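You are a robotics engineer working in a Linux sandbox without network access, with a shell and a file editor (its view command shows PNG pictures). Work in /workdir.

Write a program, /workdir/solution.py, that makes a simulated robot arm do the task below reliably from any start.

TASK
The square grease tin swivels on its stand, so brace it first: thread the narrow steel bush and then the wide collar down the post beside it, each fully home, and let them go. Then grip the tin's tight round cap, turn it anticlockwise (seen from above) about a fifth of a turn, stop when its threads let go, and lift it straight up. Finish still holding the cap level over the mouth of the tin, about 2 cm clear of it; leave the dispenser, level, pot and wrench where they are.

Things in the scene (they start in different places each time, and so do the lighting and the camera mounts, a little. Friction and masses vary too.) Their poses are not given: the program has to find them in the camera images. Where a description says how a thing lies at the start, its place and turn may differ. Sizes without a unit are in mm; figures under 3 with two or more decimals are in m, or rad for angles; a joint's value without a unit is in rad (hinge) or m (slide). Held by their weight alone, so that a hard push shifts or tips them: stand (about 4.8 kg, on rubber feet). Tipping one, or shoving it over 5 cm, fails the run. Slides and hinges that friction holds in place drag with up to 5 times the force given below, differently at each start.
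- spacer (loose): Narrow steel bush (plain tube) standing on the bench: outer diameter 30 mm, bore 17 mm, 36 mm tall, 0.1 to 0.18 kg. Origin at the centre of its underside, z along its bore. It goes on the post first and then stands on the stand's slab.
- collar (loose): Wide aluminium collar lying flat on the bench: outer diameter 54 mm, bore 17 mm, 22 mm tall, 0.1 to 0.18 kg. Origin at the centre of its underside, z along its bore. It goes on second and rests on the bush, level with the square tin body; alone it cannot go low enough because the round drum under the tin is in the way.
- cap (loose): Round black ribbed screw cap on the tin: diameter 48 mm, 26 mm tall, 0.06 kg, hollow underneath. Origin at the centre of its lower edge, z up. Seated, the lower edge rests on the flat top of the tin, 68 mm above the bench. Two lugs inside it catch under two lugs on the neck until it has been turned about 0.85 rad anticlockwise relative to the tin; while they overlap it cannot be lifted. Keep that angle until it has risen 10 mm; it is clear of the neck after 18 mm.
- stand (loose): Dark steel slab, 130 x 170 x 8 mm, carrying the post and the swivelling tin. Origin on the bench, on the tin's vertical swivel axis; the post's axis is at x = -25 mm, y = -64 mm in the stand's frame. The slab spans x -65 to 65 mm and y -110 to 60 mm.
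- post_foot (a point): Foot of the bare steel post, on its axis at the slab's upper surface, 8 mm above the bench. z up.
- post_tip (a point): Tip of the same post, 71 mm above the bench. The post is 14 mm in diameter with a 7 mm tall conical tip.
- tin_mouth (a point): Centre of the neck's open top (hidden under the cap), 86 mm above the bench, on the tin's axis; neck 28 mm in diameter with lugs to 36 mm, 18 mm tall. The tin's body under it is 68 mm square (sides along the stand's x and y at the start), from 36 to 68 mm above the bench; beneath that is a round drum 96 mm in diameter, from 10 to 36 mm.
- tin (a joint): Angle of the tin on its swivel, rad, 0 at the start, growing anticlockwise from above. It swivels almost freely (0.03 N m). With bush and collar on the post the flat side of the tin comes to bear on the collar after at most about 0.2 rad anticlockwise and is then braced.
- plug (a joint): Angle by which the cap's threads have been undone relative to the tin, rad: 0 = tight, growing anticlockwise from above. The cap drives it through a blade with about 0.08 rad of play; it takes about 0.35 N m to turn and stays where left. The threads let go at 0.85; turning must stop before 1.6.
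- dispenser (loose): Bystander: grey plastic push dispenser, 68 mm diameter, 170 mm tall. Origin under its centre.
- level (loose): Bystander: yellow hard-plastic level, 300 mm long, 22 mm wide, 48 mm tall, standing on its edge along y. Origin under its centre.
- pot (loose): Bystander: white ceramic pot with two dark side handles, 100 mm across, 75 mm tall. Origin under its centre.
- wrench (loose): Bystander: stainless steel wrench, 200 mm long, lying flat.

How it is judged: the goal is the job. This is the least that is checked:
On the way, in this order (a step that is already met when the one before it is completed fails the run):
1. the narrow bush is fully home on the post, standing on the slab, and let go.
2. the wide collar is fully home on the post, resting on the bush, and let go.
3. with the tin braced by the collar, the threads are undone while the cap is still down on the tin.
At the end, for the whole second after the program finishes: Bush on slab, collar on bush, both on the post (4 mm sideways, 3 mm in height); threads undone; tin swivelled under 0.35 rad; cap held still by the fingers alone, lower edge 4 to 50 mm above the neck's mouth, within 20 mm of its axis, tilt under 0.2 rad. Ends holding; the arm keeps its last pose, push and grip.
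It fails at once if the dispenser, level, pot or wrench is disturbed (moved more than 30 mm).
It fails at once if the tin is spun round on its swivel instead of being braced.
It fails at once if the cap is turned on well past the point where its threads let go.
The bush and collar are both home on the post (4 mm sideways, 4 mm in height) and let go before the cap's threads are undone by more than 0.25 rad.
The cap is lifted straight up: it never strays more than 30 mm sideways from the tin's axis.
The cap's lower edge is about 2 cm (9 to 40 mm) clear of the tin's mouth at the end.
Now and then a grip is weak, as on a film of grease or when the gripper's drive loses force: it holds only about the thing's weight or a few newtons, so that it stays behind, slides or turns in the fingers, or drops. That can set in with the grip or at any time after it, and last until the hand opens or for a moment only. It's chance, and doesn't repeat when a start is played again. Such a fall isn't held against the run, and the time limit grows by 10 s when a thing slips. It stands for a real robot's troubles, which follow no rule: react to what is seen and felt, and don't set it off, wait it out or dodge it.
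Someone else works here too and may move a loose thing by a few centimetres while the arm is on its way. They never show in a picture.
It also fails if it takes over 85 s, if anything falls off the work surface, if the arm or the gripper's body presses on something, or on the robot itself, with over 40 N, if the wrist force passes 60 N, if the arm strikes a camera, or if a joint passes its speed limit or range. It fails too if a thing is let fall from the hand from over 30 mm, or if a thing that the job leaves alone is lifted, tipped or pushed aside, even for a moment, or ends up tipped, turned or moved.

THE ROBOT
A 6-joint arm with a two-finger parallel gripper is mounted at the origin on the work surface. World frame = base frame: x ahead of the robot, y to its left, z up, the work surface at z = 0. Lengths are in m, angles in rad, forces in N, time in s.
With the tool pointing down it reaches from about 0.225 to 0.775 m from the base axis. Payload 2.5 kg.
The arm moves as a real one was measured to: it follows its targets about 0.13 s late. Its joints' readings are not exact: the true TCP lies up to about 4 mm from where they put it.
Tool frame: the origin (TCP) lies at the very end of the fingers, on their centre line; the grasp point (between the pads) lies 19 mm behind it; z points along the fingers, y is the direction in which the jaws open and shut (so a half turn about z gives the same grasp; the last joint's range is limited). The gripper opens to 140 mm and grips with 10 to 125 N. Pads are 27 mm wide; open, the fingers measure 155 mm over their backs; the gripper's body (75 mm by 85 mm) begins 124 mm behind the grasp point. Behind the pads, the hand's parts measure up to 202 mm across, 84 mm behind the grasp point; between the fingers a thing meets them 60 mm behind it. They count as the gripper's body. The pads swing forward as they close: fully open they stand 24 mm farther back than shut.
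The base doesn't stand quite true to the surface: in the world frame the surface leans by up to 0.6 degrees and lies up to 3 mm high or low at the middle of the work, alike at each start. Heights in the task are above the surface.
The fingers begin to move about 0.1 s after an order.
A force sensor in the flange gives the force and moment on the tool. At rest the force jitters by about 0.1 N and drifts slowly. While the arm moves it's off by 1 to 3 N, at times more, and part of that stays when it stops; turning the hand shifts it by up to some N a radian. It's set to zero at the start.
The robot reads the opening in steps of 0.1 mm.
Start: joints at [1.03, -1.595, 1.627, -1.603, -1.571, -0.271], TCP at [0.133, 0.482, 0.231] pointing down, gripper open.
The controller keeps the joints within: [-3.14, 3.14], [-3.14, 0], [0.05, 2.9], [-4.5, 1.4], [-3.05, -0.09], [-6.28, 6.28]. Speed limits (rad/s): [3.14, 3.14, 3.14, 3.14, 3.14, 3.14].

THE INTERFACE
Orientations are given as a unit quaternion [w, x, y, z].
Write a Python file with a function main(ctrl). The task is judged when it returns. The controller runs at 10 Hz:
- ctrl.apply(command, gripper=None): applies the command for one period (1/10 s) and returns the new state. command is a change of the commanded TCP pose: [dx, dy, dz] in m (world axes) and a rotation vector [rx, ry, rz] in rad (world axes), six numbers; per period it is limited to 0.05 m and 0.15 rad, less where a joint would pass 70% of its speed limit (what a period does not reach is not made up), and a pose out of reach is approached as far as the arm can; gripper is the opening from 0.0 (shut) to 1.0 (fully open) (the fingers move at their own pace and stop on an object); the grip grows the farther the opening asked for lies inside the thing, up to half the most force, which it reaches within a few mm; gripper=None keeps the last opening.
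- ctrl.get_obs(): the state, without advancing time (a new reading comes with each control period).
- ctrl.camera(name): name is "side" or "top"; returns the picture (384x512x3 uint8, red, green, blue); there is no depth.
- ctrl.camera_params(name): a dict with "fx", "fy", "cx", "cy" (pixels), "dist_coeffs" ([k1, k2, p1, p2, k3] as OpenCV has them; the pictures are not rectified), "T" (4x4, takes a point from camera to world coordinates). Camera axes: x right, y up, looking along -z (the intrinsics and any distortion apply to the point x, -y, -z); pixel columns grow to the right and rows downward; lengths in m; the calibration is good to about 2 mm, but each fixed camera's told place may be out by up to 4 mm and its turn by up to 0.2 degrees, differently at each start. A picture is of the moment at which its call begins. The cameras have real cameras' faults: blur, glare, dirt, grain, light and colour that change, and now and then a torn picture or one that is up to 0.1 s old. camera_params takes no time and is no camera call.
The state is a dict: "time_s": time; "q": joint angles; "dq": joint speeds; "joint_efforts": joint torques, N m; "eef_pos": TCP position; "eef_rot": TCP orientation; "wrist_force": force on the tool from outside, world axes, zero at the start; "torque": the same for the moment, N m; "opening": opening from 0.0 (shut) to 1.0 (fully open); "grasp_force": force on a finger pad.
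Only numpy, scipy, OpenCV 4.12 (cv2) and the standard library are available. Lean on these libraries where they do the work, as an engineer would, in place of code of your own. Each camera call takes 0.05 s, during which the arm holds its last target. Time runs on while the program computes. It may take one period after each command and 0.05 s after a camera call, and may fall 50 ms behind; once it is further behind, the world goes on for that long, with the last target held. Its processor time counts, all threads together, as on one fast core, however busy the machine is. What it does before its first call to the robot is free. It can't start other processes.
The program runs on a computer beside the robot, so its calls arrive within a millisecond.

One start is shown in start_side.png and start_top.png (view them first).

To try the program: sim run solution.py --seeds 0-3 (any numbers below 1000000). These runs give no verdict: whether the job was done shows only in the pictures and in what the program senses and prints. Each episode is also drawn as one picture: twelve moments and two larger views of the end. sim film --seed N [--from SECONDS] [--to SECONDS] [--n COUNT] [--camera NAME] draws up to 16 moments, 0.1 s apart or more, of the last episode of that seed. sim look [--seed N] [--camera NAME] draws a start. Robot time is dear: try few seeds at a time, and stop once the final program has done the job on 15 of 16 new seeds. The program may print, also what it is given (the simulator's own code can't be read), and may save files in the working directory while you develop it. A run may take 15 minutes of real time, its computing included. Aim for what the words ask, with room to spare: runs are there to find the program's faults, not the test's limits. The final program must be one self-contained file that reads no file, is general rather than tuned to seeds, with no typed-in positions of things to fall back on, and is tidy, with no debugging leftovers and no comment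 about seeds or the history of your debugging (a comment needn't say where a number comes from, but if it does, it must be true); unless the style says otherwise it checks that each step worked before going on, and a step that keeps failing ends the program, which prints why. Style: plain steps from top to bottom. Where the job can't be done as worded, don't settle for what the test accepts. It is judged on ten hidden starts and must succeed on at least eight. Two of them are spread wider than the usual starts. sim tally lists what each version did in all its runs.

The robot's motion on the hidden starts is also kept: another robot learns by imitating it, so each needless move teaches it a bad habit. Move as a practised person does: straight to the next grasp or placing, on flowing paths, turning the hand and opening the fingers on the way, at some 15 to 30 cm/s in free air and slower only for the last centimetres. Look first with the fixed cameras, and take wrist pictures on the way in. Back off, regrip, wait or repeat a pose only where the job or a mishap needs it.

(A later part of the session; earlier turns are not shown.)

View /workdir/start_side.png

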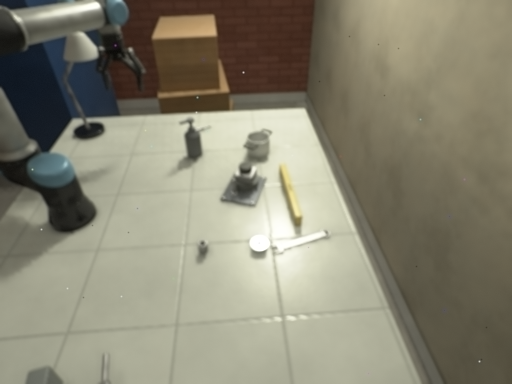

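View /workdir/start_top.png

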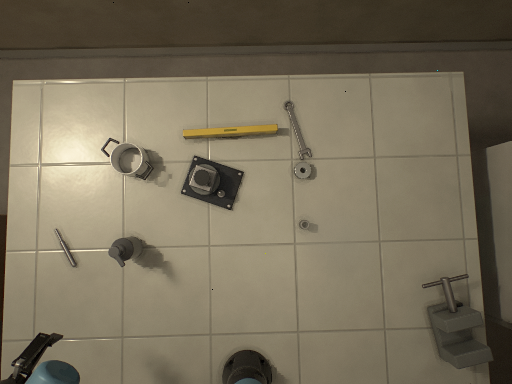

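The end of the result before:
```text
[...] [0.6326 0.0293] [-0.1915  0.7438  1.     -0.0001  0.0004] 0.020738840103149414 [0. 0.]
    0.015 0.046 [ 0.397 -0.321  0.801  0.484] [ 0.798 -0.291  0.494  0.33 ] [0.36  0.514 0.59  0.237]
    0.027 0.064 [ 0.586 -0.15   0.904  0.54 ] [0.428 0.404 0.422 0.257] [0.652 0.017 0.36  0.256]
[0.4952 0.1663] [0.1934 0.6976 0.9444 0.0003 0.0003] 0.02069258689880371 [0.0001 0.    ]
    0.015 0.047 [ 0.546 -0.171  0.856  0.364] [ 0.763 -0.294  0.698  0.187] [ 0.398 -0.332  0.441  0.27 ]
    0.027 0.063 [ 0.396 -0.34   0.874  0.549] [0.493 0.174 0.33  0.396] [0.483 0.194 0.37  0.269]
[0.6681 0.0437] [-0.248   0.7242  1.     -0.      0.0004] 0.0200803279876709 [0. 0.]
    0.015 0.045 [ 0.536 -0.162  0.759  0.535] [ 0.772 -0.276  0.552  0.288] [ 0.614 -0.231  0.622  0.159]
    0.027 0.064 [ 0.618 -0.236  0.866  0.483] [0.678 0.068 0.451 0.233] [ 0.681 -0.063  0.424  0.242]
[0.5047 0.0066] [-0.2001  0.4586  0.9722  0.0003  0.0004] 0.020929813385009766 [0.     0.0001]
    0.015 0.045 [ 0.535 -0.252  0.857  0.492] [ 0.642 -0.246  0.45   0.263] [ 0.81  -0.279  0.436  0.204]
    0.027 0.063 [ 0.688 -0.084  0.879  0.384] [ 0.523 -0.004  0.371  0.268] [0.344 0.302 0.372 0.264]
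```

```bash
cd /workdir; cat > dev/rec.py <<'E'

# ---- development recorder ----
import pickle as _pk, os as _os, time as _tm
class _Rec:
    def __init__(s,c): s.c=c; s.log=[]; s.im=[]; s.MotionError=c.MotionError
    def apply(s,cmd,gripper=None):
        o=s.c.apply(cmd,gripper); s.log.append((np.array(cmd),gripper,o)); return o
    def get_obs(s): return s.c.get_obs()
    def camera_params(s,n): return s.c.camera_params(n)
    def camera(s,n):
        o=s.c.get_obs(); i=s.c.camera(n); s.im.append((o['time_s'],n,i,o['eef_pos'])); return i
_main=main
def main(ctrl):
    r=_Rec(ctrl)
    try: _main(r)
    finally:
        p={n:ctrl.camera_params(n) for n in('top','side')}
        for n in p: r.camera(n)
        key=int(abs(p['top']['T'][0][3])*1e7)
        print('key',key)
        _pk.dump(dict(log=r.log,im=r.im,p=p),open('/workdir/data/r_%d.pkl'%key,'wb'))
E
cat > dev/p1.py <<'E'
def main(ctrl):
    cam=Camera(ctrl.camera_params('top'));g=grey(ctrl.camera('top'))
    c,a=find_stand(cam,g)[:2]
    post=c+rot2(a)@[-0.025,-0.064]
    def ring(R,h):
        im,o,b,r=ring_scores(cam,g,R,h,(0.55,-0.2),(0.25,0.25),0.001)
        return o+np.array(cv2.minMaxLoc(np.maximum(b,0)*np.maximum(r,0))[3])*0.001
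    b=ring(.015,.036);print(post,b,a)
    o=ctrl.get_obs();q=o['eef_rot']
    cur=np.r_[o['eef_pos'],2*np.arctan2(q[2],q[1])-np.pi/2]
    def st(p,gr=None):
        d=p-cur;cur[:]=p
        return ctrl.apply([*d[:3],0,0,d[3]],gr)
    def mv(p,n,gr=None,look=False):
        p=np.array(p);s=cur.copy()
        for i in range(1,n+1):
            u=i/n;o=st(s+(p-s)*u*u*(3-2*u),gr)
            if look and i%2==0: ctrl.camera('top')
            if look and i%2==1: ctrl.camera('side')
        return o
    y=a+0.2
    mv([*b,0.2,y],35,0.5,True); mv([*b,0.014,y],14,None,True); mv(cur,3)
    mv(cur,10,0.1)
    mv([*b,0.1,y],8); mv([*post,0.1,y],12,None,True); o=mv(cur,5); ctrl.camera('side')
    f0=o['wrist_force']
    while cur[2]>0.01:
        o=st(cur-[0,0,0.001,0])
        if np.linalg.norm(o['wrist_force']-f0)>15: break
    mv(cur,6);ctrl.camera('side')
    mv(cur+[0,0,0.004,0],3);mv(cur,3)
    if cur[2]<0.06:
      for d in ([1,0],[-1,0],[0,1],[0,-1]):
        s=cur.copy()
        for i in range(16):
            o=st(cur+np.r_[d,0,0]*0.0005)
            if np.dot(o['wrist_force'][:2]-f0[:2],d)<-8: break
        mv(cur,2);mv(s,3)
      mv(cur,6,0.4)
      mv([*post,0.15,y],8,None,True)
E
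cat dev/vis.py dev/p1.py dev/rec.py > dev/run.py; sim run dev/run.py --seeds 3
cat > dev/show.py <<'E'
import pickle,sys,glob,numpy as np
d=pickle.load(open(glob.glob('data/r_%s*.pkl'%sys.argv[1])[0],'rb'))
t0,t1=(float(x) for x in sys.argv[2:4])
c=np.array([0.13327,0.48190,0.23118])
for cmd,g,o in d['log']:
    c=c+cmd[:3]
    q=o['eef_rot']
    if t0<=o['time_s']<=t1: print('%5.2f c %6.1f %6.1f %6.1f p %6.1f %6.1f %6.1f y %5.2f F %5.1f %5.1f %5.1f T %6.3f %6.3f %6.3f w %5.1f g %4.1f'%(o['time_s'],*c*1e3,*o['eef_pos']*1e3,(2*np.arctan2(q[2],q[1])+np.pi/2)%(2*np.pi)-np.pi,*o['wrist_force'],*o['torque'],o['opening']*140,o['grasp_force']))
E
python3 dev/show.py 4957 0 100 | cut -c1-130 | awk 'NR>25'
```

```text
seed 3: ran (18.3 s)
  peaks (forces smoothed over 0.04 s; joint_speed as a share of its limit): {'wrist_N': 15.17, 'joint_speed': 0.26}; upsets: ['spacer was moved 25 mm at 3.7 s']
  printed:
    [ 0.59207722 -0.02927948] [ 0.672 -0.186] 0.054704864037309335
    key 4957457
seed 3 drawn, picture: /workdir/pics/film_13_3.png
1 run
 3.90 c  583.4  -76.2  205.1 p  564.4  -52.2  206.4 y  0.15 F  -1.3   1.1  -0.8 T  0.119  0.108  0.001 w  70.0 g  0.0
 4.05 c  600.4  -97.3  204.1 p  582.6  -74.9  205.3 y  0.17 F  -2.2   0.6  -0.2 T  0.121  0.108  0.002 w  70.0 g  0.0
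 4.20 c  616.0 -116.5  203.2 p  599.7  -96.1  204.3 y  0.18 F   0.2   1.6  -0.9 T  0.121  0.090 -0.003 w  70.0 g  0.0
 4.35 c  629.9 -133.8  202.4 p  615.2 -115.4  203.4 y  0.20 F  -1.6  -0.2  -1.3 T  0.101  0.080  0.002 w  70.0 g  0.0
 4.50 c  642.2 -149.0  201.7 p  629.2 -132.8  202.5 y  0.21 F  -1.9   1.0  -0.9 T  0.081  0.075  0.010 w  70.0 g  0.0
 4.65 c  652.5 -161.8  201.1 p  641.4 -148.0  201.8 y  0.22 F  -1.7   1.3  -0.8 T  0.052  0.075  0.015 w  70.0 g  0.0
 4.80 c  660.8 -172.1  200.6 p  651.8 -160.9  201.1 y  0.23 F  -1.2   1.5  -2.1 T  0.063  0.035  0.006 w  70.0 g  0.0
 4.95 c  666.9 -179.7  200.3 p  660.1 -171.3  200.6 y  0.24 F  -2.5   0.6  -1.4 T  0.033  0.021  0.009 w  70.0 g  0.0
 5.10 c  670.7 -184.4  200.1 p  666.3 -179.0  200.3 y  0.25 F  -0.7  -0.6  -0.8 T -0.002 -0.006  0.006 w  70.0 g  0.0
 5.25 c  672.0 -186.0  200.0 p  670.2 -183.8  200.0 y  0.25 F  -0.8   0.2  -1.0 T -0.025 -0.007 -0.006 w  70.0 g  0.0
 5.40 c  672.0 -186.0  197.3 p  671.8 -185.7  199.6 y  0.25 F  -0.7   0.0  -0.3 T -0.016 -0.012  0.001 w  70.0 g  0.0
 5.55 c  672.0 -186.0  189.7 p  672.0 -186.0  196.7 y  0.25 F   0.1  -0.2  -0.4 T -0.016 -0.010  0.009 w  70.0 g  0.0
 5.70 c  672.0 -186.0  178.0 p  672.1 -186.0  189.5 y  0.25 F  -0.7   0.9   1.4 T  0.005 -0.009  0.000 w  70.0 g  0.0
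 5.85 c  672.0 -186.0  163.1 p  672.1 -186.1  178.1 y  0.25 F  -1.0  -0.4   0.4 T -0.026 -0.002 -0.005 w  70.0 g  0.0
 6.00 c  672.0 -186.0  145.7 p  672.1 -186.1  163.4 y  0.25 F  -1.8   0.3   0.1 T  0.000 -0.004  0.005 w  70.0 g  0.0
 6.15 c  672.0 -186.0  126.8 p  672.2 -186.1  146.3 y  0.25 F  -0.8  -0.7   1.1 T -0.008 -0.014  0.006 w  70.0 g  0.0
 6.30 c  672.0 -186.0  107.0 p  672.2 -186.0  127.4 y  0.25 F  -0.7   0.1   1.2 T -0.013 -0.007  0.003 w  70.0 g  0.0
 6.45 c  672.0 -186.0   87.2 p  672.2 -186.1  107.7 y  0.25 F  -0.4  -0.5   0.7 T -0.006 -0.014  0.010 w  70.0 g  0.0
 6.60 c  672.0 -186.0   68.2 p  672.1 -186.0   88.0 y  0.25 F   0.0   0.1   2.3 T -0.004 -0.015  0.010 w  70.0 g  0.0
 6.75 c  672.0 -186.0   50.9 p  672.1 -186.1   69.1 y  0.25 F   0.5   0.7   1.1 T -0.019 -0.000  0.004 w  70.0 g  0.0
 6.90 c  672.0 -186.0   35.9 p  672.0 -186.1   51.8 y  0.25 F  -0.5   0.1  -0.4 T  0.001 -0.013  0.011 w  70.0 g  0.0
 7.05 c  672.0 -186.0   24.3 p  672.0 -186.0   36.9 y  0.25 F   0.1  -0.3   0.1 T -0.024 -0.019  0.016 w  70.0 g  0.0
 7.20 c  672.0 -186.0   16.7 p  671.9 -185.9   25.2 y  0.25 F  -0.1  -0.2  -0.0 T -0.005 -0.008  0.000 w  70.0 g  0.0
 7.35 c  672.0 -186.0   14.0 p  671.9 -185.9   17.6 y  0.25 F  -1.1  -0.2  -0.8 T -0.013  0.006 -0.005 w  70.0 g  0.0
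 7.50 c  672.0 -186.0   14.0 p  671.9 -185.9   14.5 y  0.25 F  -0.4  -0.5  -1.0 T -0.023 -0.010  0.015 w  70.0 g  0.0
 7.60 c  672.0 -186.0   14.0 p  672.0 -186.0   14.1 y  0.25 F  -0.6  -0.6  -0.5 T -0.032 -0.004  0.015 w  70.0 g  0.0
 7.70 c  672.0 -186.0   14.0 p  672.0 -186.0   14.0 y  0.25 F  -0.5  -0.5  -0.5 T -0.021 -0.011  0.015 w  70.0 g  0.0
 7.80 c  672.0 -186.0   14.0 p  672.0 -186.0   14.0 y  0.25 F  -0.4  -0.6  -0.7 T -0.026 -0.016  0.021 w  70.0 g  0.0
 7.90 c  672.0 -186.0   14.0 p  672.0 -186.0   14.0 y  0.25 F  -0.6  -0.3  -0.6 T -0.016 -0.019  0.003 w  47.7 g  0.0
 8.00 c  672.0 -186.0   14.0 p  672.0 -186.1   14.0 y  0.25 F  -0.8  -0.7  -0.4 T -0.100 -0.026  0.003 w  22.7 g  0.0
 8.10 c  672.0 -186.0   14.0 p  672.0 -186.0   13.9 y  0.25 F  -0.7  -0.3  -0.5 T -0.019  0.003  0.002 w  14.0 g  0.0
 8.20 c  672.0 -186.0   14.0 p  672.0 -186.0   14.0 y  0.25 F  -0.7  -0.2  -0.4 T -0.007 -0.022  0.014 w  14.0 g  0.0
 8.30 c  672.0 -186.0   14.0 p  672.0 -186.0   14.0 y  0.25 F  -0.8  -0.3  -0.3 T -0.018  0.005  0.014 w  14.0 g  0.0
 8.40 c  672.0 -186.0   14.0 p  672.0 -185.9   14.0 y  0.25 F  -0.8  -0.3  -0.3 T -0.011 -0.003  0.014 w  14.0 g  0.0
 8.50 c  672.0 -186.0   14.0 p  672.0 -186.0   14.0 y  0.25 F  -0.9  -0.4  -0.5 T -0.010 -0.008  0.007 w  14.0 g  0.0
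 8.60 c  672.0 -186.0   14.0 p  672.0 -185.9   14.0 y  0.25 F  -0.8  -0.3  -0.4 T -0.021 -0.009  0.017 w  14.0 g  0.0
 8.70 c  672.0 -186.0   14.0 p  672.0 -186.0   14.0 y  0.25 F  -0.9  -0.3  -0.5 T -0.008 -0.000  0.010 w  14.0 g  0.0
 8.80 c  672.0 -186.0   17.7 p  671.9 -185.9   14.4 y  0.25 F  -1.0  -0.1  -0.8 T -0.027  0.017  0.013 w  14.0 g  0.0
 8.90 c  672.0 -186.0   27.4 p  671.8 -185.9   17.6 y  0.25 F  -0.7  -0.4  -2.3 T -0.016  0.000  0.010 w  14.0 g  0.0
 9.00 c  672.0 -186.0   41.2 p  671.8 -185.9   25.7 y  0.25 F   0.3  -0.8  -2.3 T -0.028 -0.014  0.008 w  14.0 g  0.0
 9.10 c  672.0 -186.0   57.0 p  672.0 -186.0   38.1 y  0.25 F   0.8   0.1  -1.8 T -0.018 -0.007  0.003 w  14.0 g  0.0
 9.20 c  672.0 -186.0   72.8 p  672.1 -186.0   52.9 y  0.25 F  -0.9  -0.1  -0.9 T -0.016  0.005  0.009 w  14.0 g  0.0
 9.30 c  672.0 -186.0   86.5 p  672.2 -186.1   68.2 y  0.25 F  -1.1  -0.4  -0.0 T -0.007 -0.002  0.022 w  14.0 g  0.0
 9.40 c  672.0 -186.0   96.3 p  672.2 -186.1   82.2 y  0.25 F  -0.7  -0.5  -0.4 T -0.025 -0.021 -0.003 w  14.0 g  0.0
 9.50 c  672.0 -186.0  100.0 p  672.2 -186.1   92.6 y  0.25 F   0.4  -1.3   1.0 T -0.016 -0.010  0.008 w  14.0 g  0.0
 9.60 c  670.4 -182.9  100.0 p  672.0 -185.7   98.1 y  0.25 F  -0.8  -0.5  -0.3 T -0.063 -0.006 -0.001 w  14.0 g  0.0
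 9.75 c  666.1 -174.4  100.0 p  670.1 -182.3   99.7 y  0.25 F   0.5  -1.3  -0.6 T -0.122 -0.064  0.015 w  14.0 g  0.0
 9.90 c  659.5 -161.5  100.0 p  665.9 -174.1  100.0 y  0.25 F  -0.1  -2.1  -0.1 T -0.153 -0.065 -0.003 w  14.0 g  0.0
10.05 c  651.3 -145.4  100.0 p  659.5 -161.5  100.0 y  0.25 F   0.1  -0.9  -1.8 T -0.166 -0.078  0.001 w  14.0 g  0.0
10.20 c  641.9 -127.0  100.0 p  651.5 -145.6  100.0 y  0.25 F  -0.5  -1.5  -0.7 T -0.177 -0.073  0.005 w  14.0 g  0.0
10.35 c  632.0 -107.6  100.0 p  642.3 -127.5  100.1 y  0.25 F  -0.4  -1.8  -1.5 T -0.175 -0.065  0.011 w  14.0 g  0.0
10.50 c  622.1  -88.2  100.0 p  632.5 -108.3  100.0 y  0.25 F  -1.4  -1.5   0.5 T -0.155 -0.076  0.008 w  14.0 g  0.0
10.65 c  612.8  -69.9  100.0 p  622.7  -89.0  100.1 y  0.25 F  -1.3  -1.3  -3.1 T -0.150 -0.065 -0.007 w  14.0 g  0.0
10.80 c  604.6  -53.8  100.0 p  613.4  -70.8  100.1 y  0.25 F  -0.7  -0.9  -0.7 T -0.112 -0.052  0.005 w  14.0 g  0.0
10.95 c  598.0  -40.9  100.0 p  605.2  -54.8  100.1 y  0.25 F  -0.1  -0.6  -1.9 T -0.087 -0.032  0.006 w  14.0 g  0.0
11.10 c  593.6  -32.4  100.0 p  598.6  -41.9  100.1 y  0.25 F   0.0  -0.6  -1.2 T -0.052 -0.019  0.005 w  14.0 g  0.0
11.25 c  592.1  -29.3  100.0 p  594.3  -33.4  100.1 y  0.25 F  -1.2   0.2  -1.3 T -0.001 -0.004  0.003 w  14.0 g  0.0
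11.40 c  592.1  -29.3  100.0 p  592.4  -29.9  100.0 y  0.25 F  -0.7  -0.2  -1.3 T  0.005  0.015  0.020 w  14.0 g  0.0
11.50 c  592.1  -29.3  100.0 p  592.2  -29.4  100.0 y  0.25 F  -1.0  -0.1  -1.6 T -0.025  0.004  0.003 w  14.0 g  0.0
11.60 c  592.1  -29.3  100.0 p  592.1  -29.2  100.0 y  0.25 F  -0.9  -0.6  -1.5 T -0.020 -0.004  0.009 w  14.0 g  0.0
11.70 c  592.1  -29.3  100.0 p  592.1  -29.3  100.0 y  0.25 F  -0.9  -0.5  -1.3 T -0.015 -0.009  0.005 w  14.0 g  0.0
11.80 c  592.1  -29.3  100.0 p  592.1  -29.3  100.0 y  0.25 F  -1.0  -0.2  -1.5 T -0.018 -0.013  0.012 w  14.0 g  0.0
11.95 c  592.1  -29.3   99.0 p  592.1  -29.3   99.9 y  0.25 F  -0.4  -0.1  -1.5 T -0.006 -0.008  0.012 w  14.0 g  0.0
12.05 c  592.1  -29.3   98.0 p  592.1  -29.3   99.2 y  0.25 F  -1.1  -0.5  -1.2 T -0.012  0.004  0.011 w  14.0 g  0.0
12.15 c  592.1  -29.3   97.0 p  592.1  -29.3   98.3 y  0.25 F  -0.6  -0.2  -1.1 T -0.006  0.003 -0.001 w  14.0 g  0.0
12.25 c  592.1  -29.3   96.0 p  592.1  -29.3   97.3 y  0.25 F  -0.4  -0.4  -0.6 T -0.021 -0.002  0.011 w  14.0 g  0.0
12.35 c  592.1  -29.3   95.0 p  592.1  -29.2   96.3 y  0.25 F  -0.5  -0.2  -0.6 T -0.014  0.002  0.020 w  14.0 g  0.0
12.45 c  592.1  -29.3   94.0 p  592.1  -29.3   95.2 y  0.25 F  -0.6  -0.5  -0.5 T -0.018  0.003  0.023 w  14.0 g  0.0
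12.55 c  592.1  -29.3   93.0 p  592.1  -29.3   94.3 y  0.25 F  -1.1   0.1  -0.6 T -0.002  0.010  0.007 w  14.0 g  0.0
12.65 c  592.1  -29.3   92.0 p  592.1  -29.3   93.3 y  0.25 F  -0.5  -0.3  -0.9 T -0.011  0.001  0.016 w  14.0 g  0.0
12.75 c  592.1  -29.3   91.0 p  592.1  -29.3   92.3 y  0.25 F  -0.8  -0.7  -0.8 T -0.008  0.003  0.010 w  14.0 g  0.0
12.85 c  592.1  -29.3   90.0 p  592.1  -29.3   91.3 y  0.25 F  -1.1  -0.0  -0.4 T -0.010  0.006  0.026 w  14.0 g  0.0
12.95 c  592.1  -29.3   89.0 p  592.1  -29.3   90.3 y  0.25 F  -0.2   0.1  -1.0 T -0.003 -0.028  0.011 w  14.0 g  0.0
13.05 c  592.1  -29.3   88.0 p  592.0  -29.3   89.2 y  0.25 F  -0.7   0.2  -0.9 T  0.002  0.012  0.020 w  14.0 g  0.0
13.15 c  592.1  -29.3   87.0 p  592.1  -29.3   88.3 y  0.25 F  -0.5  -0.1  -0.9 T -0.009  0.009  0.011 w  14.0 g  0.0
13.25 c  592.1  -29.3   86.0 p  592.1  -29.2   87.3 y  0.25 F  -0.9  -0.5  -0.6 T -0.015  0.002  0.021 w  14.0 g  0.0
13.35 c  592.1  -29.3   85.0 p  592.0  -29.3   86.2 y  0.25 F  -0.8  -0.2  -0.6 T -0.013 -0.002  0.017 w  14.0 g  0.0
13.45 c  592.1  -29.3   84.0 p  592.1  -29.3   85.3 y  0.25 F  -0.8  -0.1  -0.6 T -0.002 -0.004  0.007 w  14.0 g  0.0
13.55 c  592.1  -29.3   83.0 p  592.1  -29.3   84.3 y  0.25 F  -0.6   0.3  -0.8 T -0.012 -0.013  0.011 w  14.0 g  0.0
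13.65 c  592.1  -29.3   82.0 p  592.1  -29.2   83.3 y  0.25 F   0.3   0.5  -0.8 T -0.012 -0.014 -0.001 w  14.0 g  0.0
13.75 c  592.1  -29.3   81.0 p  592.1  -29.3   82.3 y  0.25 F  -1.3  -0.5   0.1 T -0.017  0.010 -0.000 w  14.0 g  0.0
13.85 c  592.1  -29.3   80.0 p  592.1  -29.3   81.3 y  0.25 F  -0.7  -0.6  -0.3 T -0.013 -0.006  0.001 w  14.0 g  0.0
13.95 c  592.1  -29.3   79.0 p  592.1  -29.3   80.2 y  0.25 F  -0.8   0.4  -0.1 T  0.006  0.000  0.008 w  14.0 g  0.0
14.05 c  592.1  -29.3   78.0 p  592.1  -29.3   79.2 y  0.25 F  -1.3   0.5  -0.0 T  0.005  0.007  0.003 w  14.0 g  0.0
14.15 c  592.1  -29.3   77.0 p  592.1  -29.3   78.3 y  0.25 F  -1.4   0.4  -0.3 T -0.000  0.005  0.004 w  14.0 g  0.0
14.25 c  592.1  -29.3   76.0 p  592.0  -29.2   77.2 y  0.25 F  -0.8   0.4  -0.7 T  0.004 -0.014  0.009 w  14.0 g  0.0
14.35 c  592.1  -29.3   75.0 p  592.1  -29.3   76.3 y  0.25 F  -0.2  -0.1  -0.8 T -0.007 -0.004 -0.006 w  14.0 g  0.0
14.45 c  592.1  -29.3   74.0 p  592.1  -29.3   75.3 y  0.25 F  -0.7  -0.3  -0.9 T -0.015  0.001  0.009 w  14.0 g  0.0
14.55 c  592.1  -29.3   73.0 p  592.1  -29.3   74.3 y  0.25 F  -1.4   0.1  -0.7 T  0.008  0.004  0.011 w  14.0 g  0.0
14.65 c  592.1  -29.3   72.0 p  592.1  -29.3   73.3 y  0.25 F  -1.7  -0.4  -0.8 T  0.002  0.001  0.013 w  14.0 g  0.0
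14.75 c  592.1  -29.3   71.0 p  592.0  -29.2   72.3 y  0.25 F  -1.6   0.7  -0.7 T -0.013  0.008  0.014 w  14.0 g  0.0
14.85 c  592.1  -29.3   70.0 p  592.1  -29.2   71.3 y  0.25 F  -1.2  -0.6  -0.2 T -0.018 -0.008 -0.003 w  14.0 g  0.0
14.95 c  592.1  -29.3   69.0 p  592.1  -29.3   70.2 y  0.25 F  -1.0   0.2  -0.6 T -0.007  0.003  0.008 w  14.0 g  0.0
15.05 c  592.1  -29.3   68.0 p  592.1  -29.3   69.4 y  0.25 F  -1.5  -0.9   0.4 T  0.034 -0.103  0.013 w  14.0 g  0.4
15.15 c  592.1  -29.3   67.0 p  592.3  -29.3   68.5 y  0.25 F   0.2  -0.0   3.1 T  0.129 -0.280  0.016 w  14.0 g  1.1
15.25 c  592.1  -29.3   66.0 p  592.5  -29.3   67.7 y  0.25 F   0.3   0.4   5.3 T  0.226 -0.475  0.005 w  14.0 g  1.9
15.35 c  592.1  -29.3   65.0 p  592.8  -29.2   67.0 y  0.25 F   1.1   0.9   7.3 T  0.350 -0.661  0.007 w  14.0 g  2.8
15.45 c  592.1  -29.3   64.0 p  593.1  -29.3   66.3 y  0.25 F   1.8   0.5   9.0 T  0.441 -0.966  0.006 w  14.0 g  3.5
15.55 c  592.1  -29.3   63.0 p  593.3  -29.3   65.5 y  0.25 F   2.8   0.9  10.0 T  0.529 -1.193  0.002 w  14.0 g  4.2
15.65 c  592.1  -29.3   62.0 p  593.6  -29.3   64.8 y  0.25 F   3.8   2.0  13.7 T  0.660 -1.332  0.013 w  14.0 g  4.9
15.75 c  592.1  -29.3   62.0 p  593.8  -29.3   63.9 y  0.25 F   9.3   1.6   6.8 T  0.630 -3.069 -0.028 w  14.0 g  4.5
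15.85 c  592.1  -29.3   62.0 p  593.9  -29.2   63.5 y  0.25 F   8.8   1.5   8.4 T  0.663 -2.956 -0.021 w  14.0 g  4.4
15.95 c  592.1  -29.3   62.0 p  593.9  -29.2   63.5 y  0.25 F   8.7   1.5   8.9 T  0.668 -2.934 -0.021 w  14.0 g  4.3
16.05 c  592.1  -29.3   62.0 p  593.8  -29.2   63.4 y  0.25 F   8.8   1.3   8.5 T  0.678 -2.939 -0.013 w  14.0 g  4.3
16.15 c  592.1  -29.3   62.0 p  593.9  -29.2   63.5 y  0.25 F   8.9   1.5   8.6 T  0.675 -2.937 -0.022 w  14.0 g  4.3
16.25 c  592.1  -29.3   62.0 p  593.9  -29.2   63.4 y  0.25 F   8.7   1.4   8.6 T  0.665 -2.938 -0.016 w  14.0 g  4.3
16.40 c  592.1  -29.3   63.0 p  593.8  -29.2   63.6 y  0.25 F   8.7   1.0   7.1 T  0.614 -3.047 -0.024 w  14.0 g  4.5
16.50 c  592.1  -29.3   64.9 p  593.6  -29.2   64.0 y  0.25 F  10.2   0.7  -0.9 T  0.381 -3.605 -0.020 w  14.0 g  5.2
16.60 c  592.1  -29.3   66.0 p  593.3  -29.1   64.8 y  0.25 F  11.2   1.0  -9.5 T  0.181 -4.131 -0.026 w  14.0 g  5.6
16.70 c  592.1  -29.3   66.0 p  593.1  -29.1   65.8 y  0.25 F   6.9   0.9  -2.8 T  0.481 -2.684 -0.021 w  14.0 g  2.9
16.80 c  592.1  -29.3   66.0 p  593.0  -29.1   66.2 y  0.25 F   6.4   0.9  -3.9 T  0.430 -2.522 -0.015 w  14.0 g  2.7
16.90 c  592.1  -29.3   66.0 p  592.9  -29.1   66.3 y  0.25 F   6.3   0.9  -3.5 T  0.407 -2.554 -0.002 w  14.0 g  2.7
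```

```bash
cd /workdir; cat > dev/ims.py <<'E'
import pickle,sys,glob,numpy as np,cv2
d=pickle.load(open(glob.glob('data/r_%s*.pkl'%sys.argv[1])[0],'rb'))
cam=sys.argv[2];t0,t1=(float(x) for x in sys.argv[3:5])
L=[x for x in d['im'] if x[1]==cam and t0<=x[0]<=t1]
n=min(len(L),int(sys.argv[5]) if len(sys.argv)>5 else 12)
L=[L[i] for i in np.linspace(0,len(L)-1,n).round().astype(int)]
out=[]
for t,_,im,p in L:
    im=im[100:290,140:400] if cam=='top' else im[110:300,130:390]
    im=cv2.resize(im[...,::-1],None,fx=2.4,fy=2.4,interpolation=cv2.INTER_CUBIC)
    cv2.putText(im,'%.2f %s'%(t,p.round(3)),(5,20),0,0.6,(0,0,255),2);out.append(im)
while len(out)%3: out.append(out[0]*0)
cv2.imwrite('pics/ims_%s.png'%cam,np.vstack([np.hstack(out[i:i+3]) for i in range(0,len(out),3)]))
E
python3 dev/ims.py 4957 top 3.2 12;python3 dev/ims.py 4957 side 4.5 18
```

View /workdir/pics/ims_top.png

View /workdir/pics/ims_side.png

View /workdir/pics/film_13_3.png

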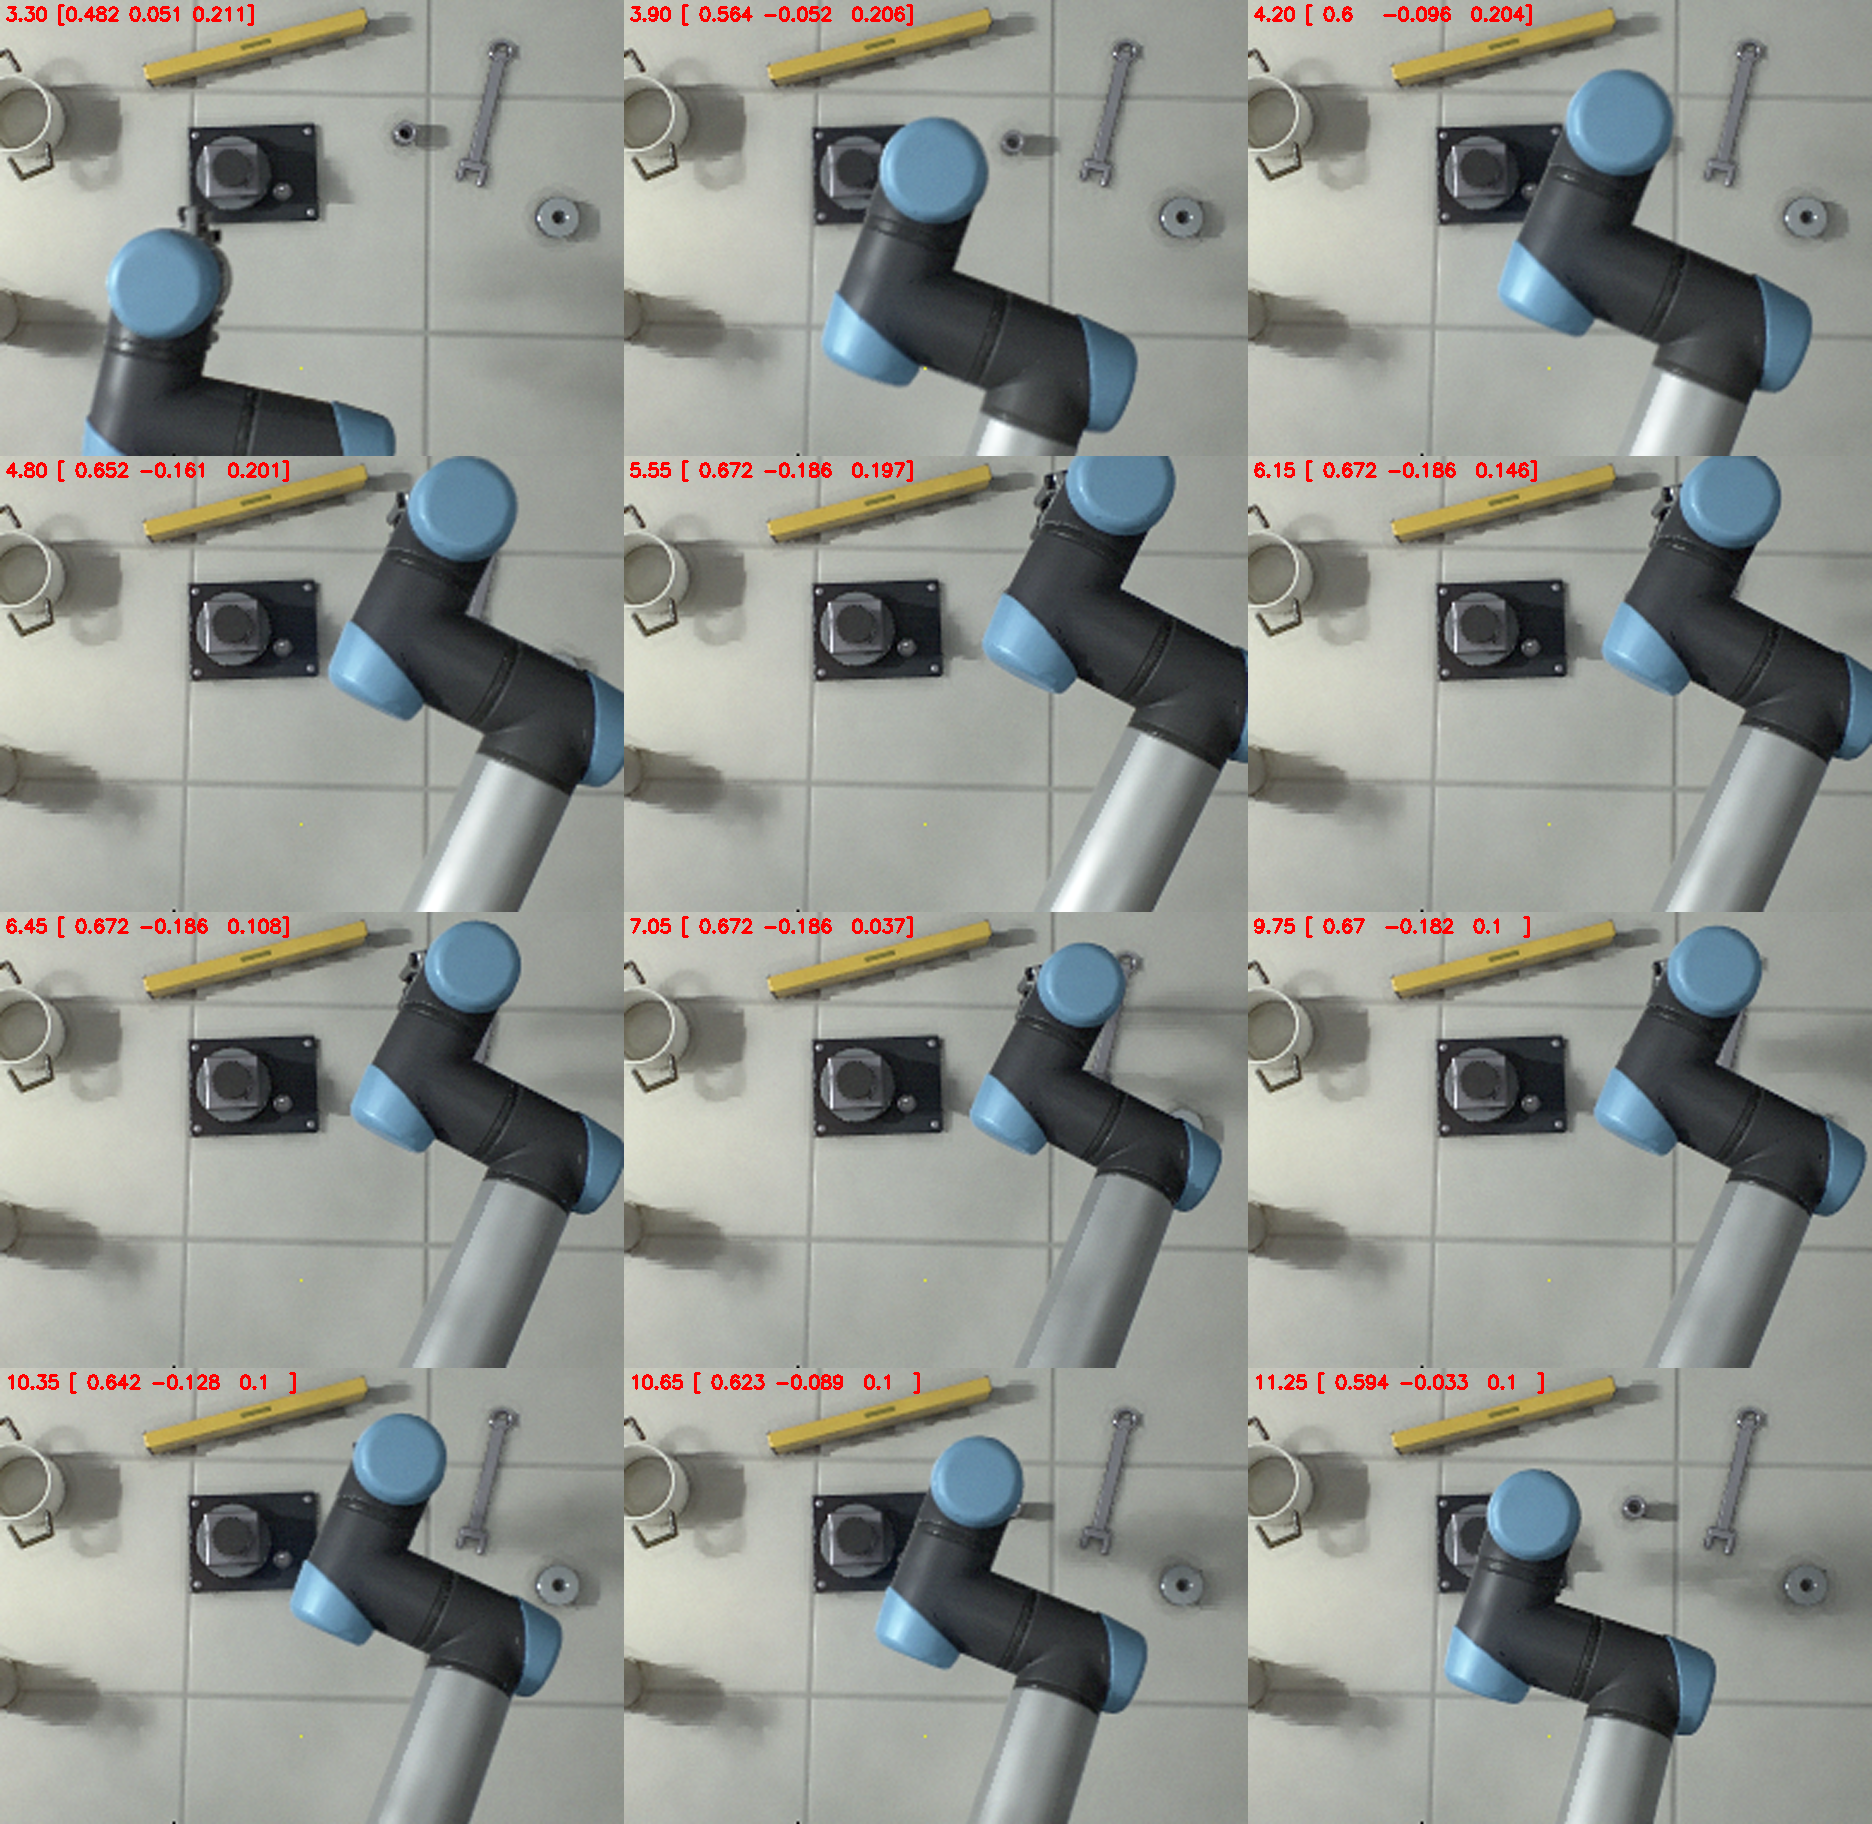

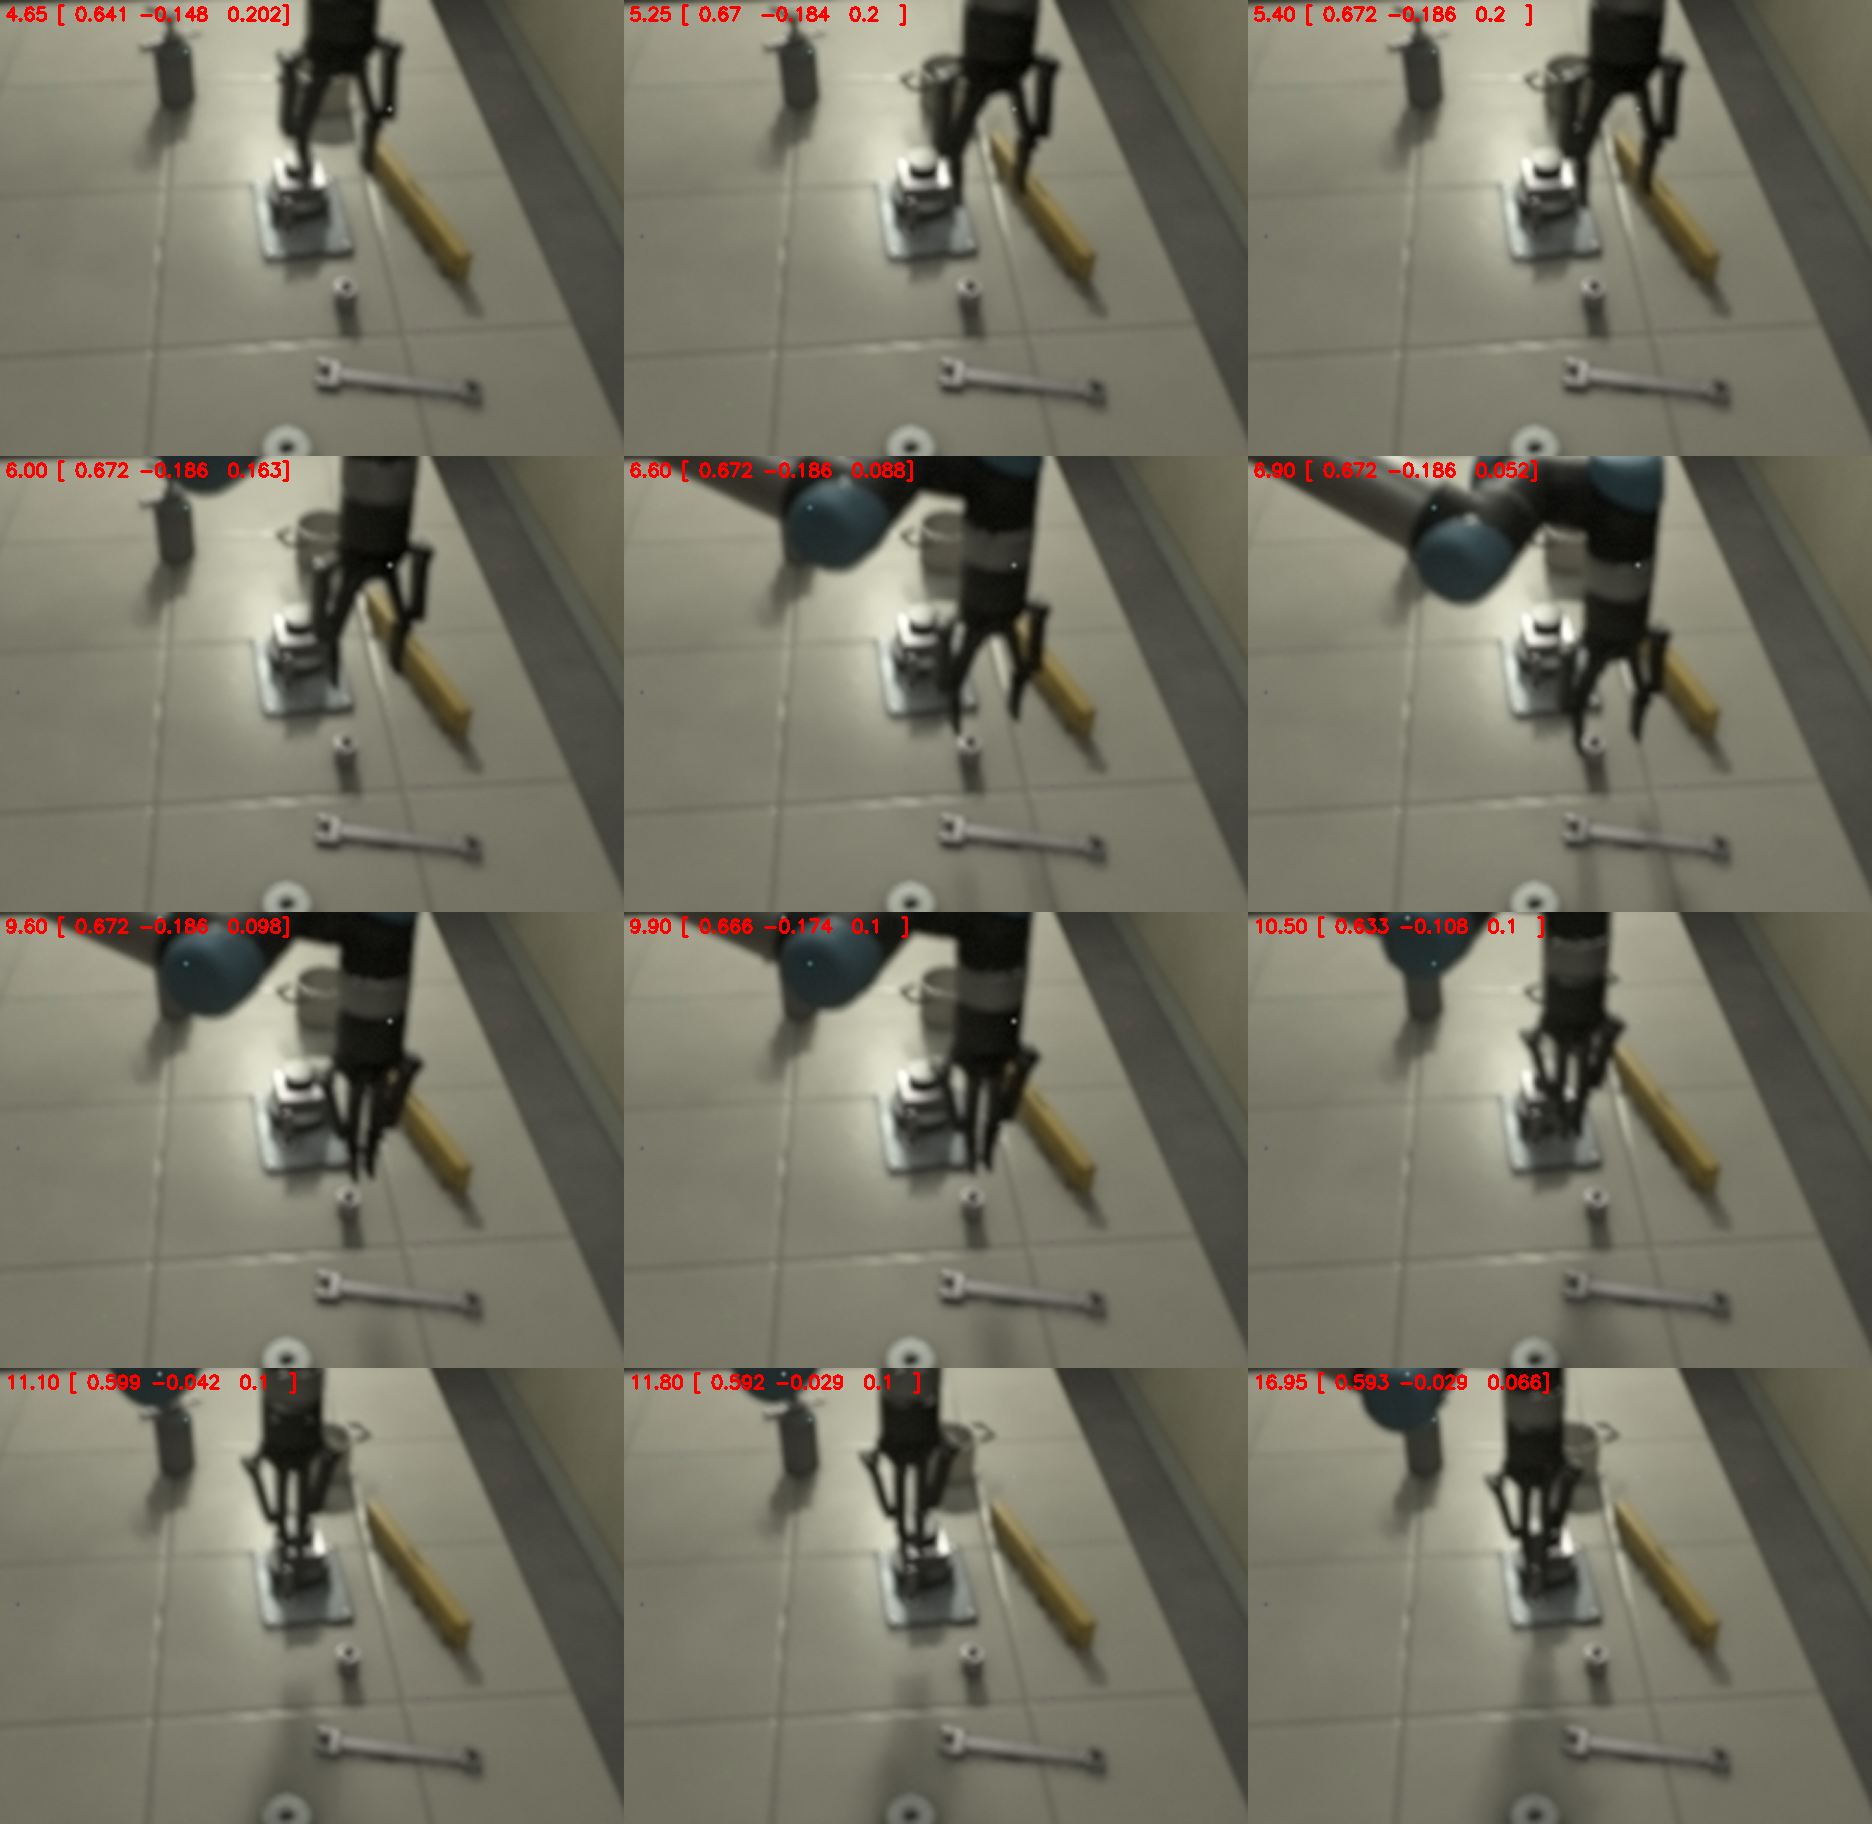

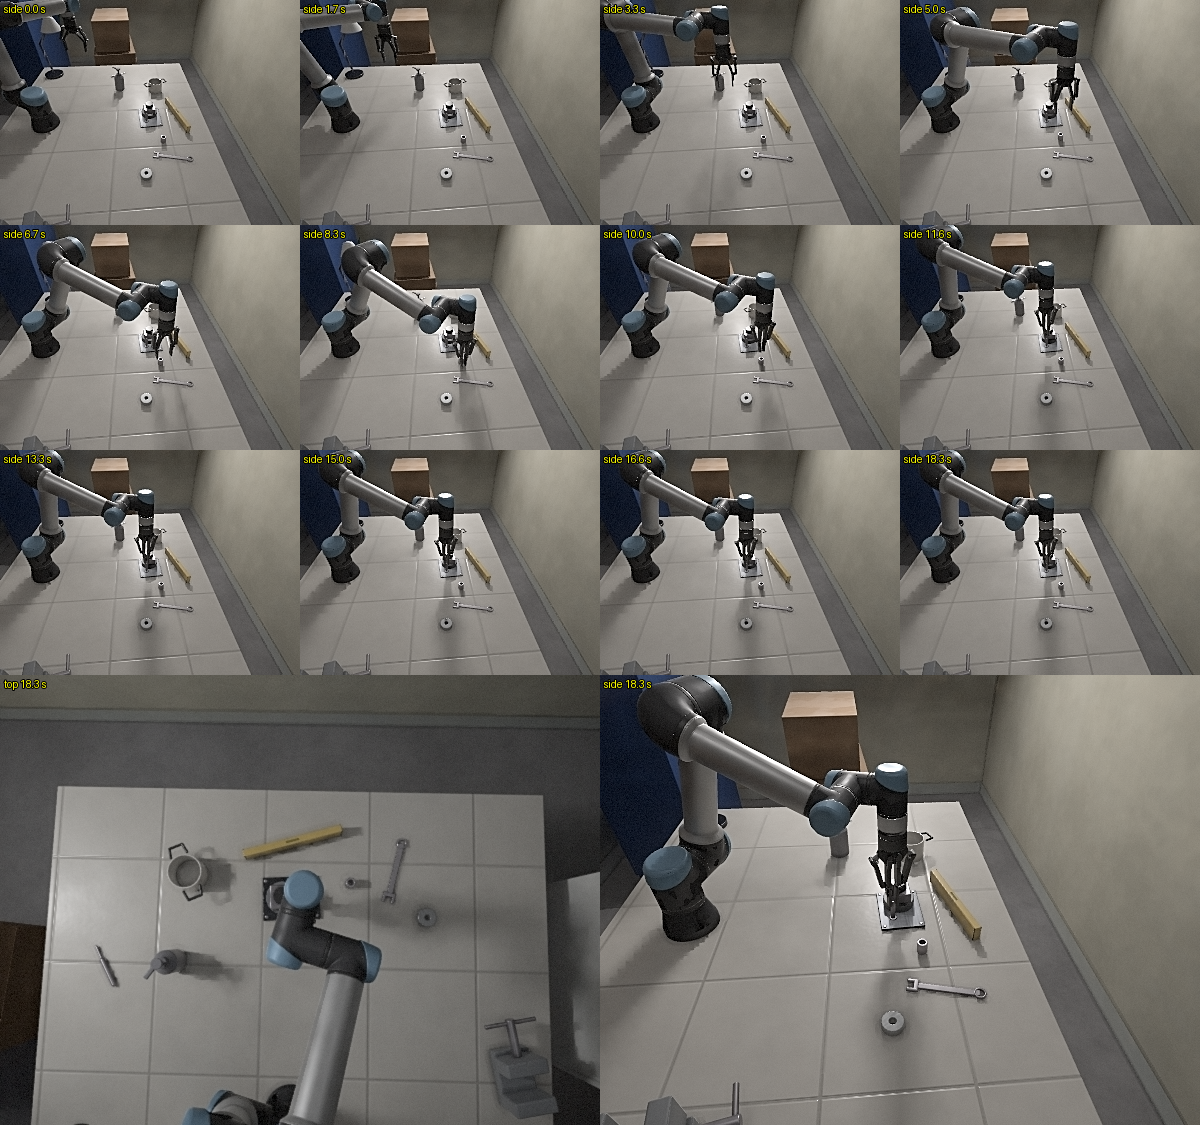

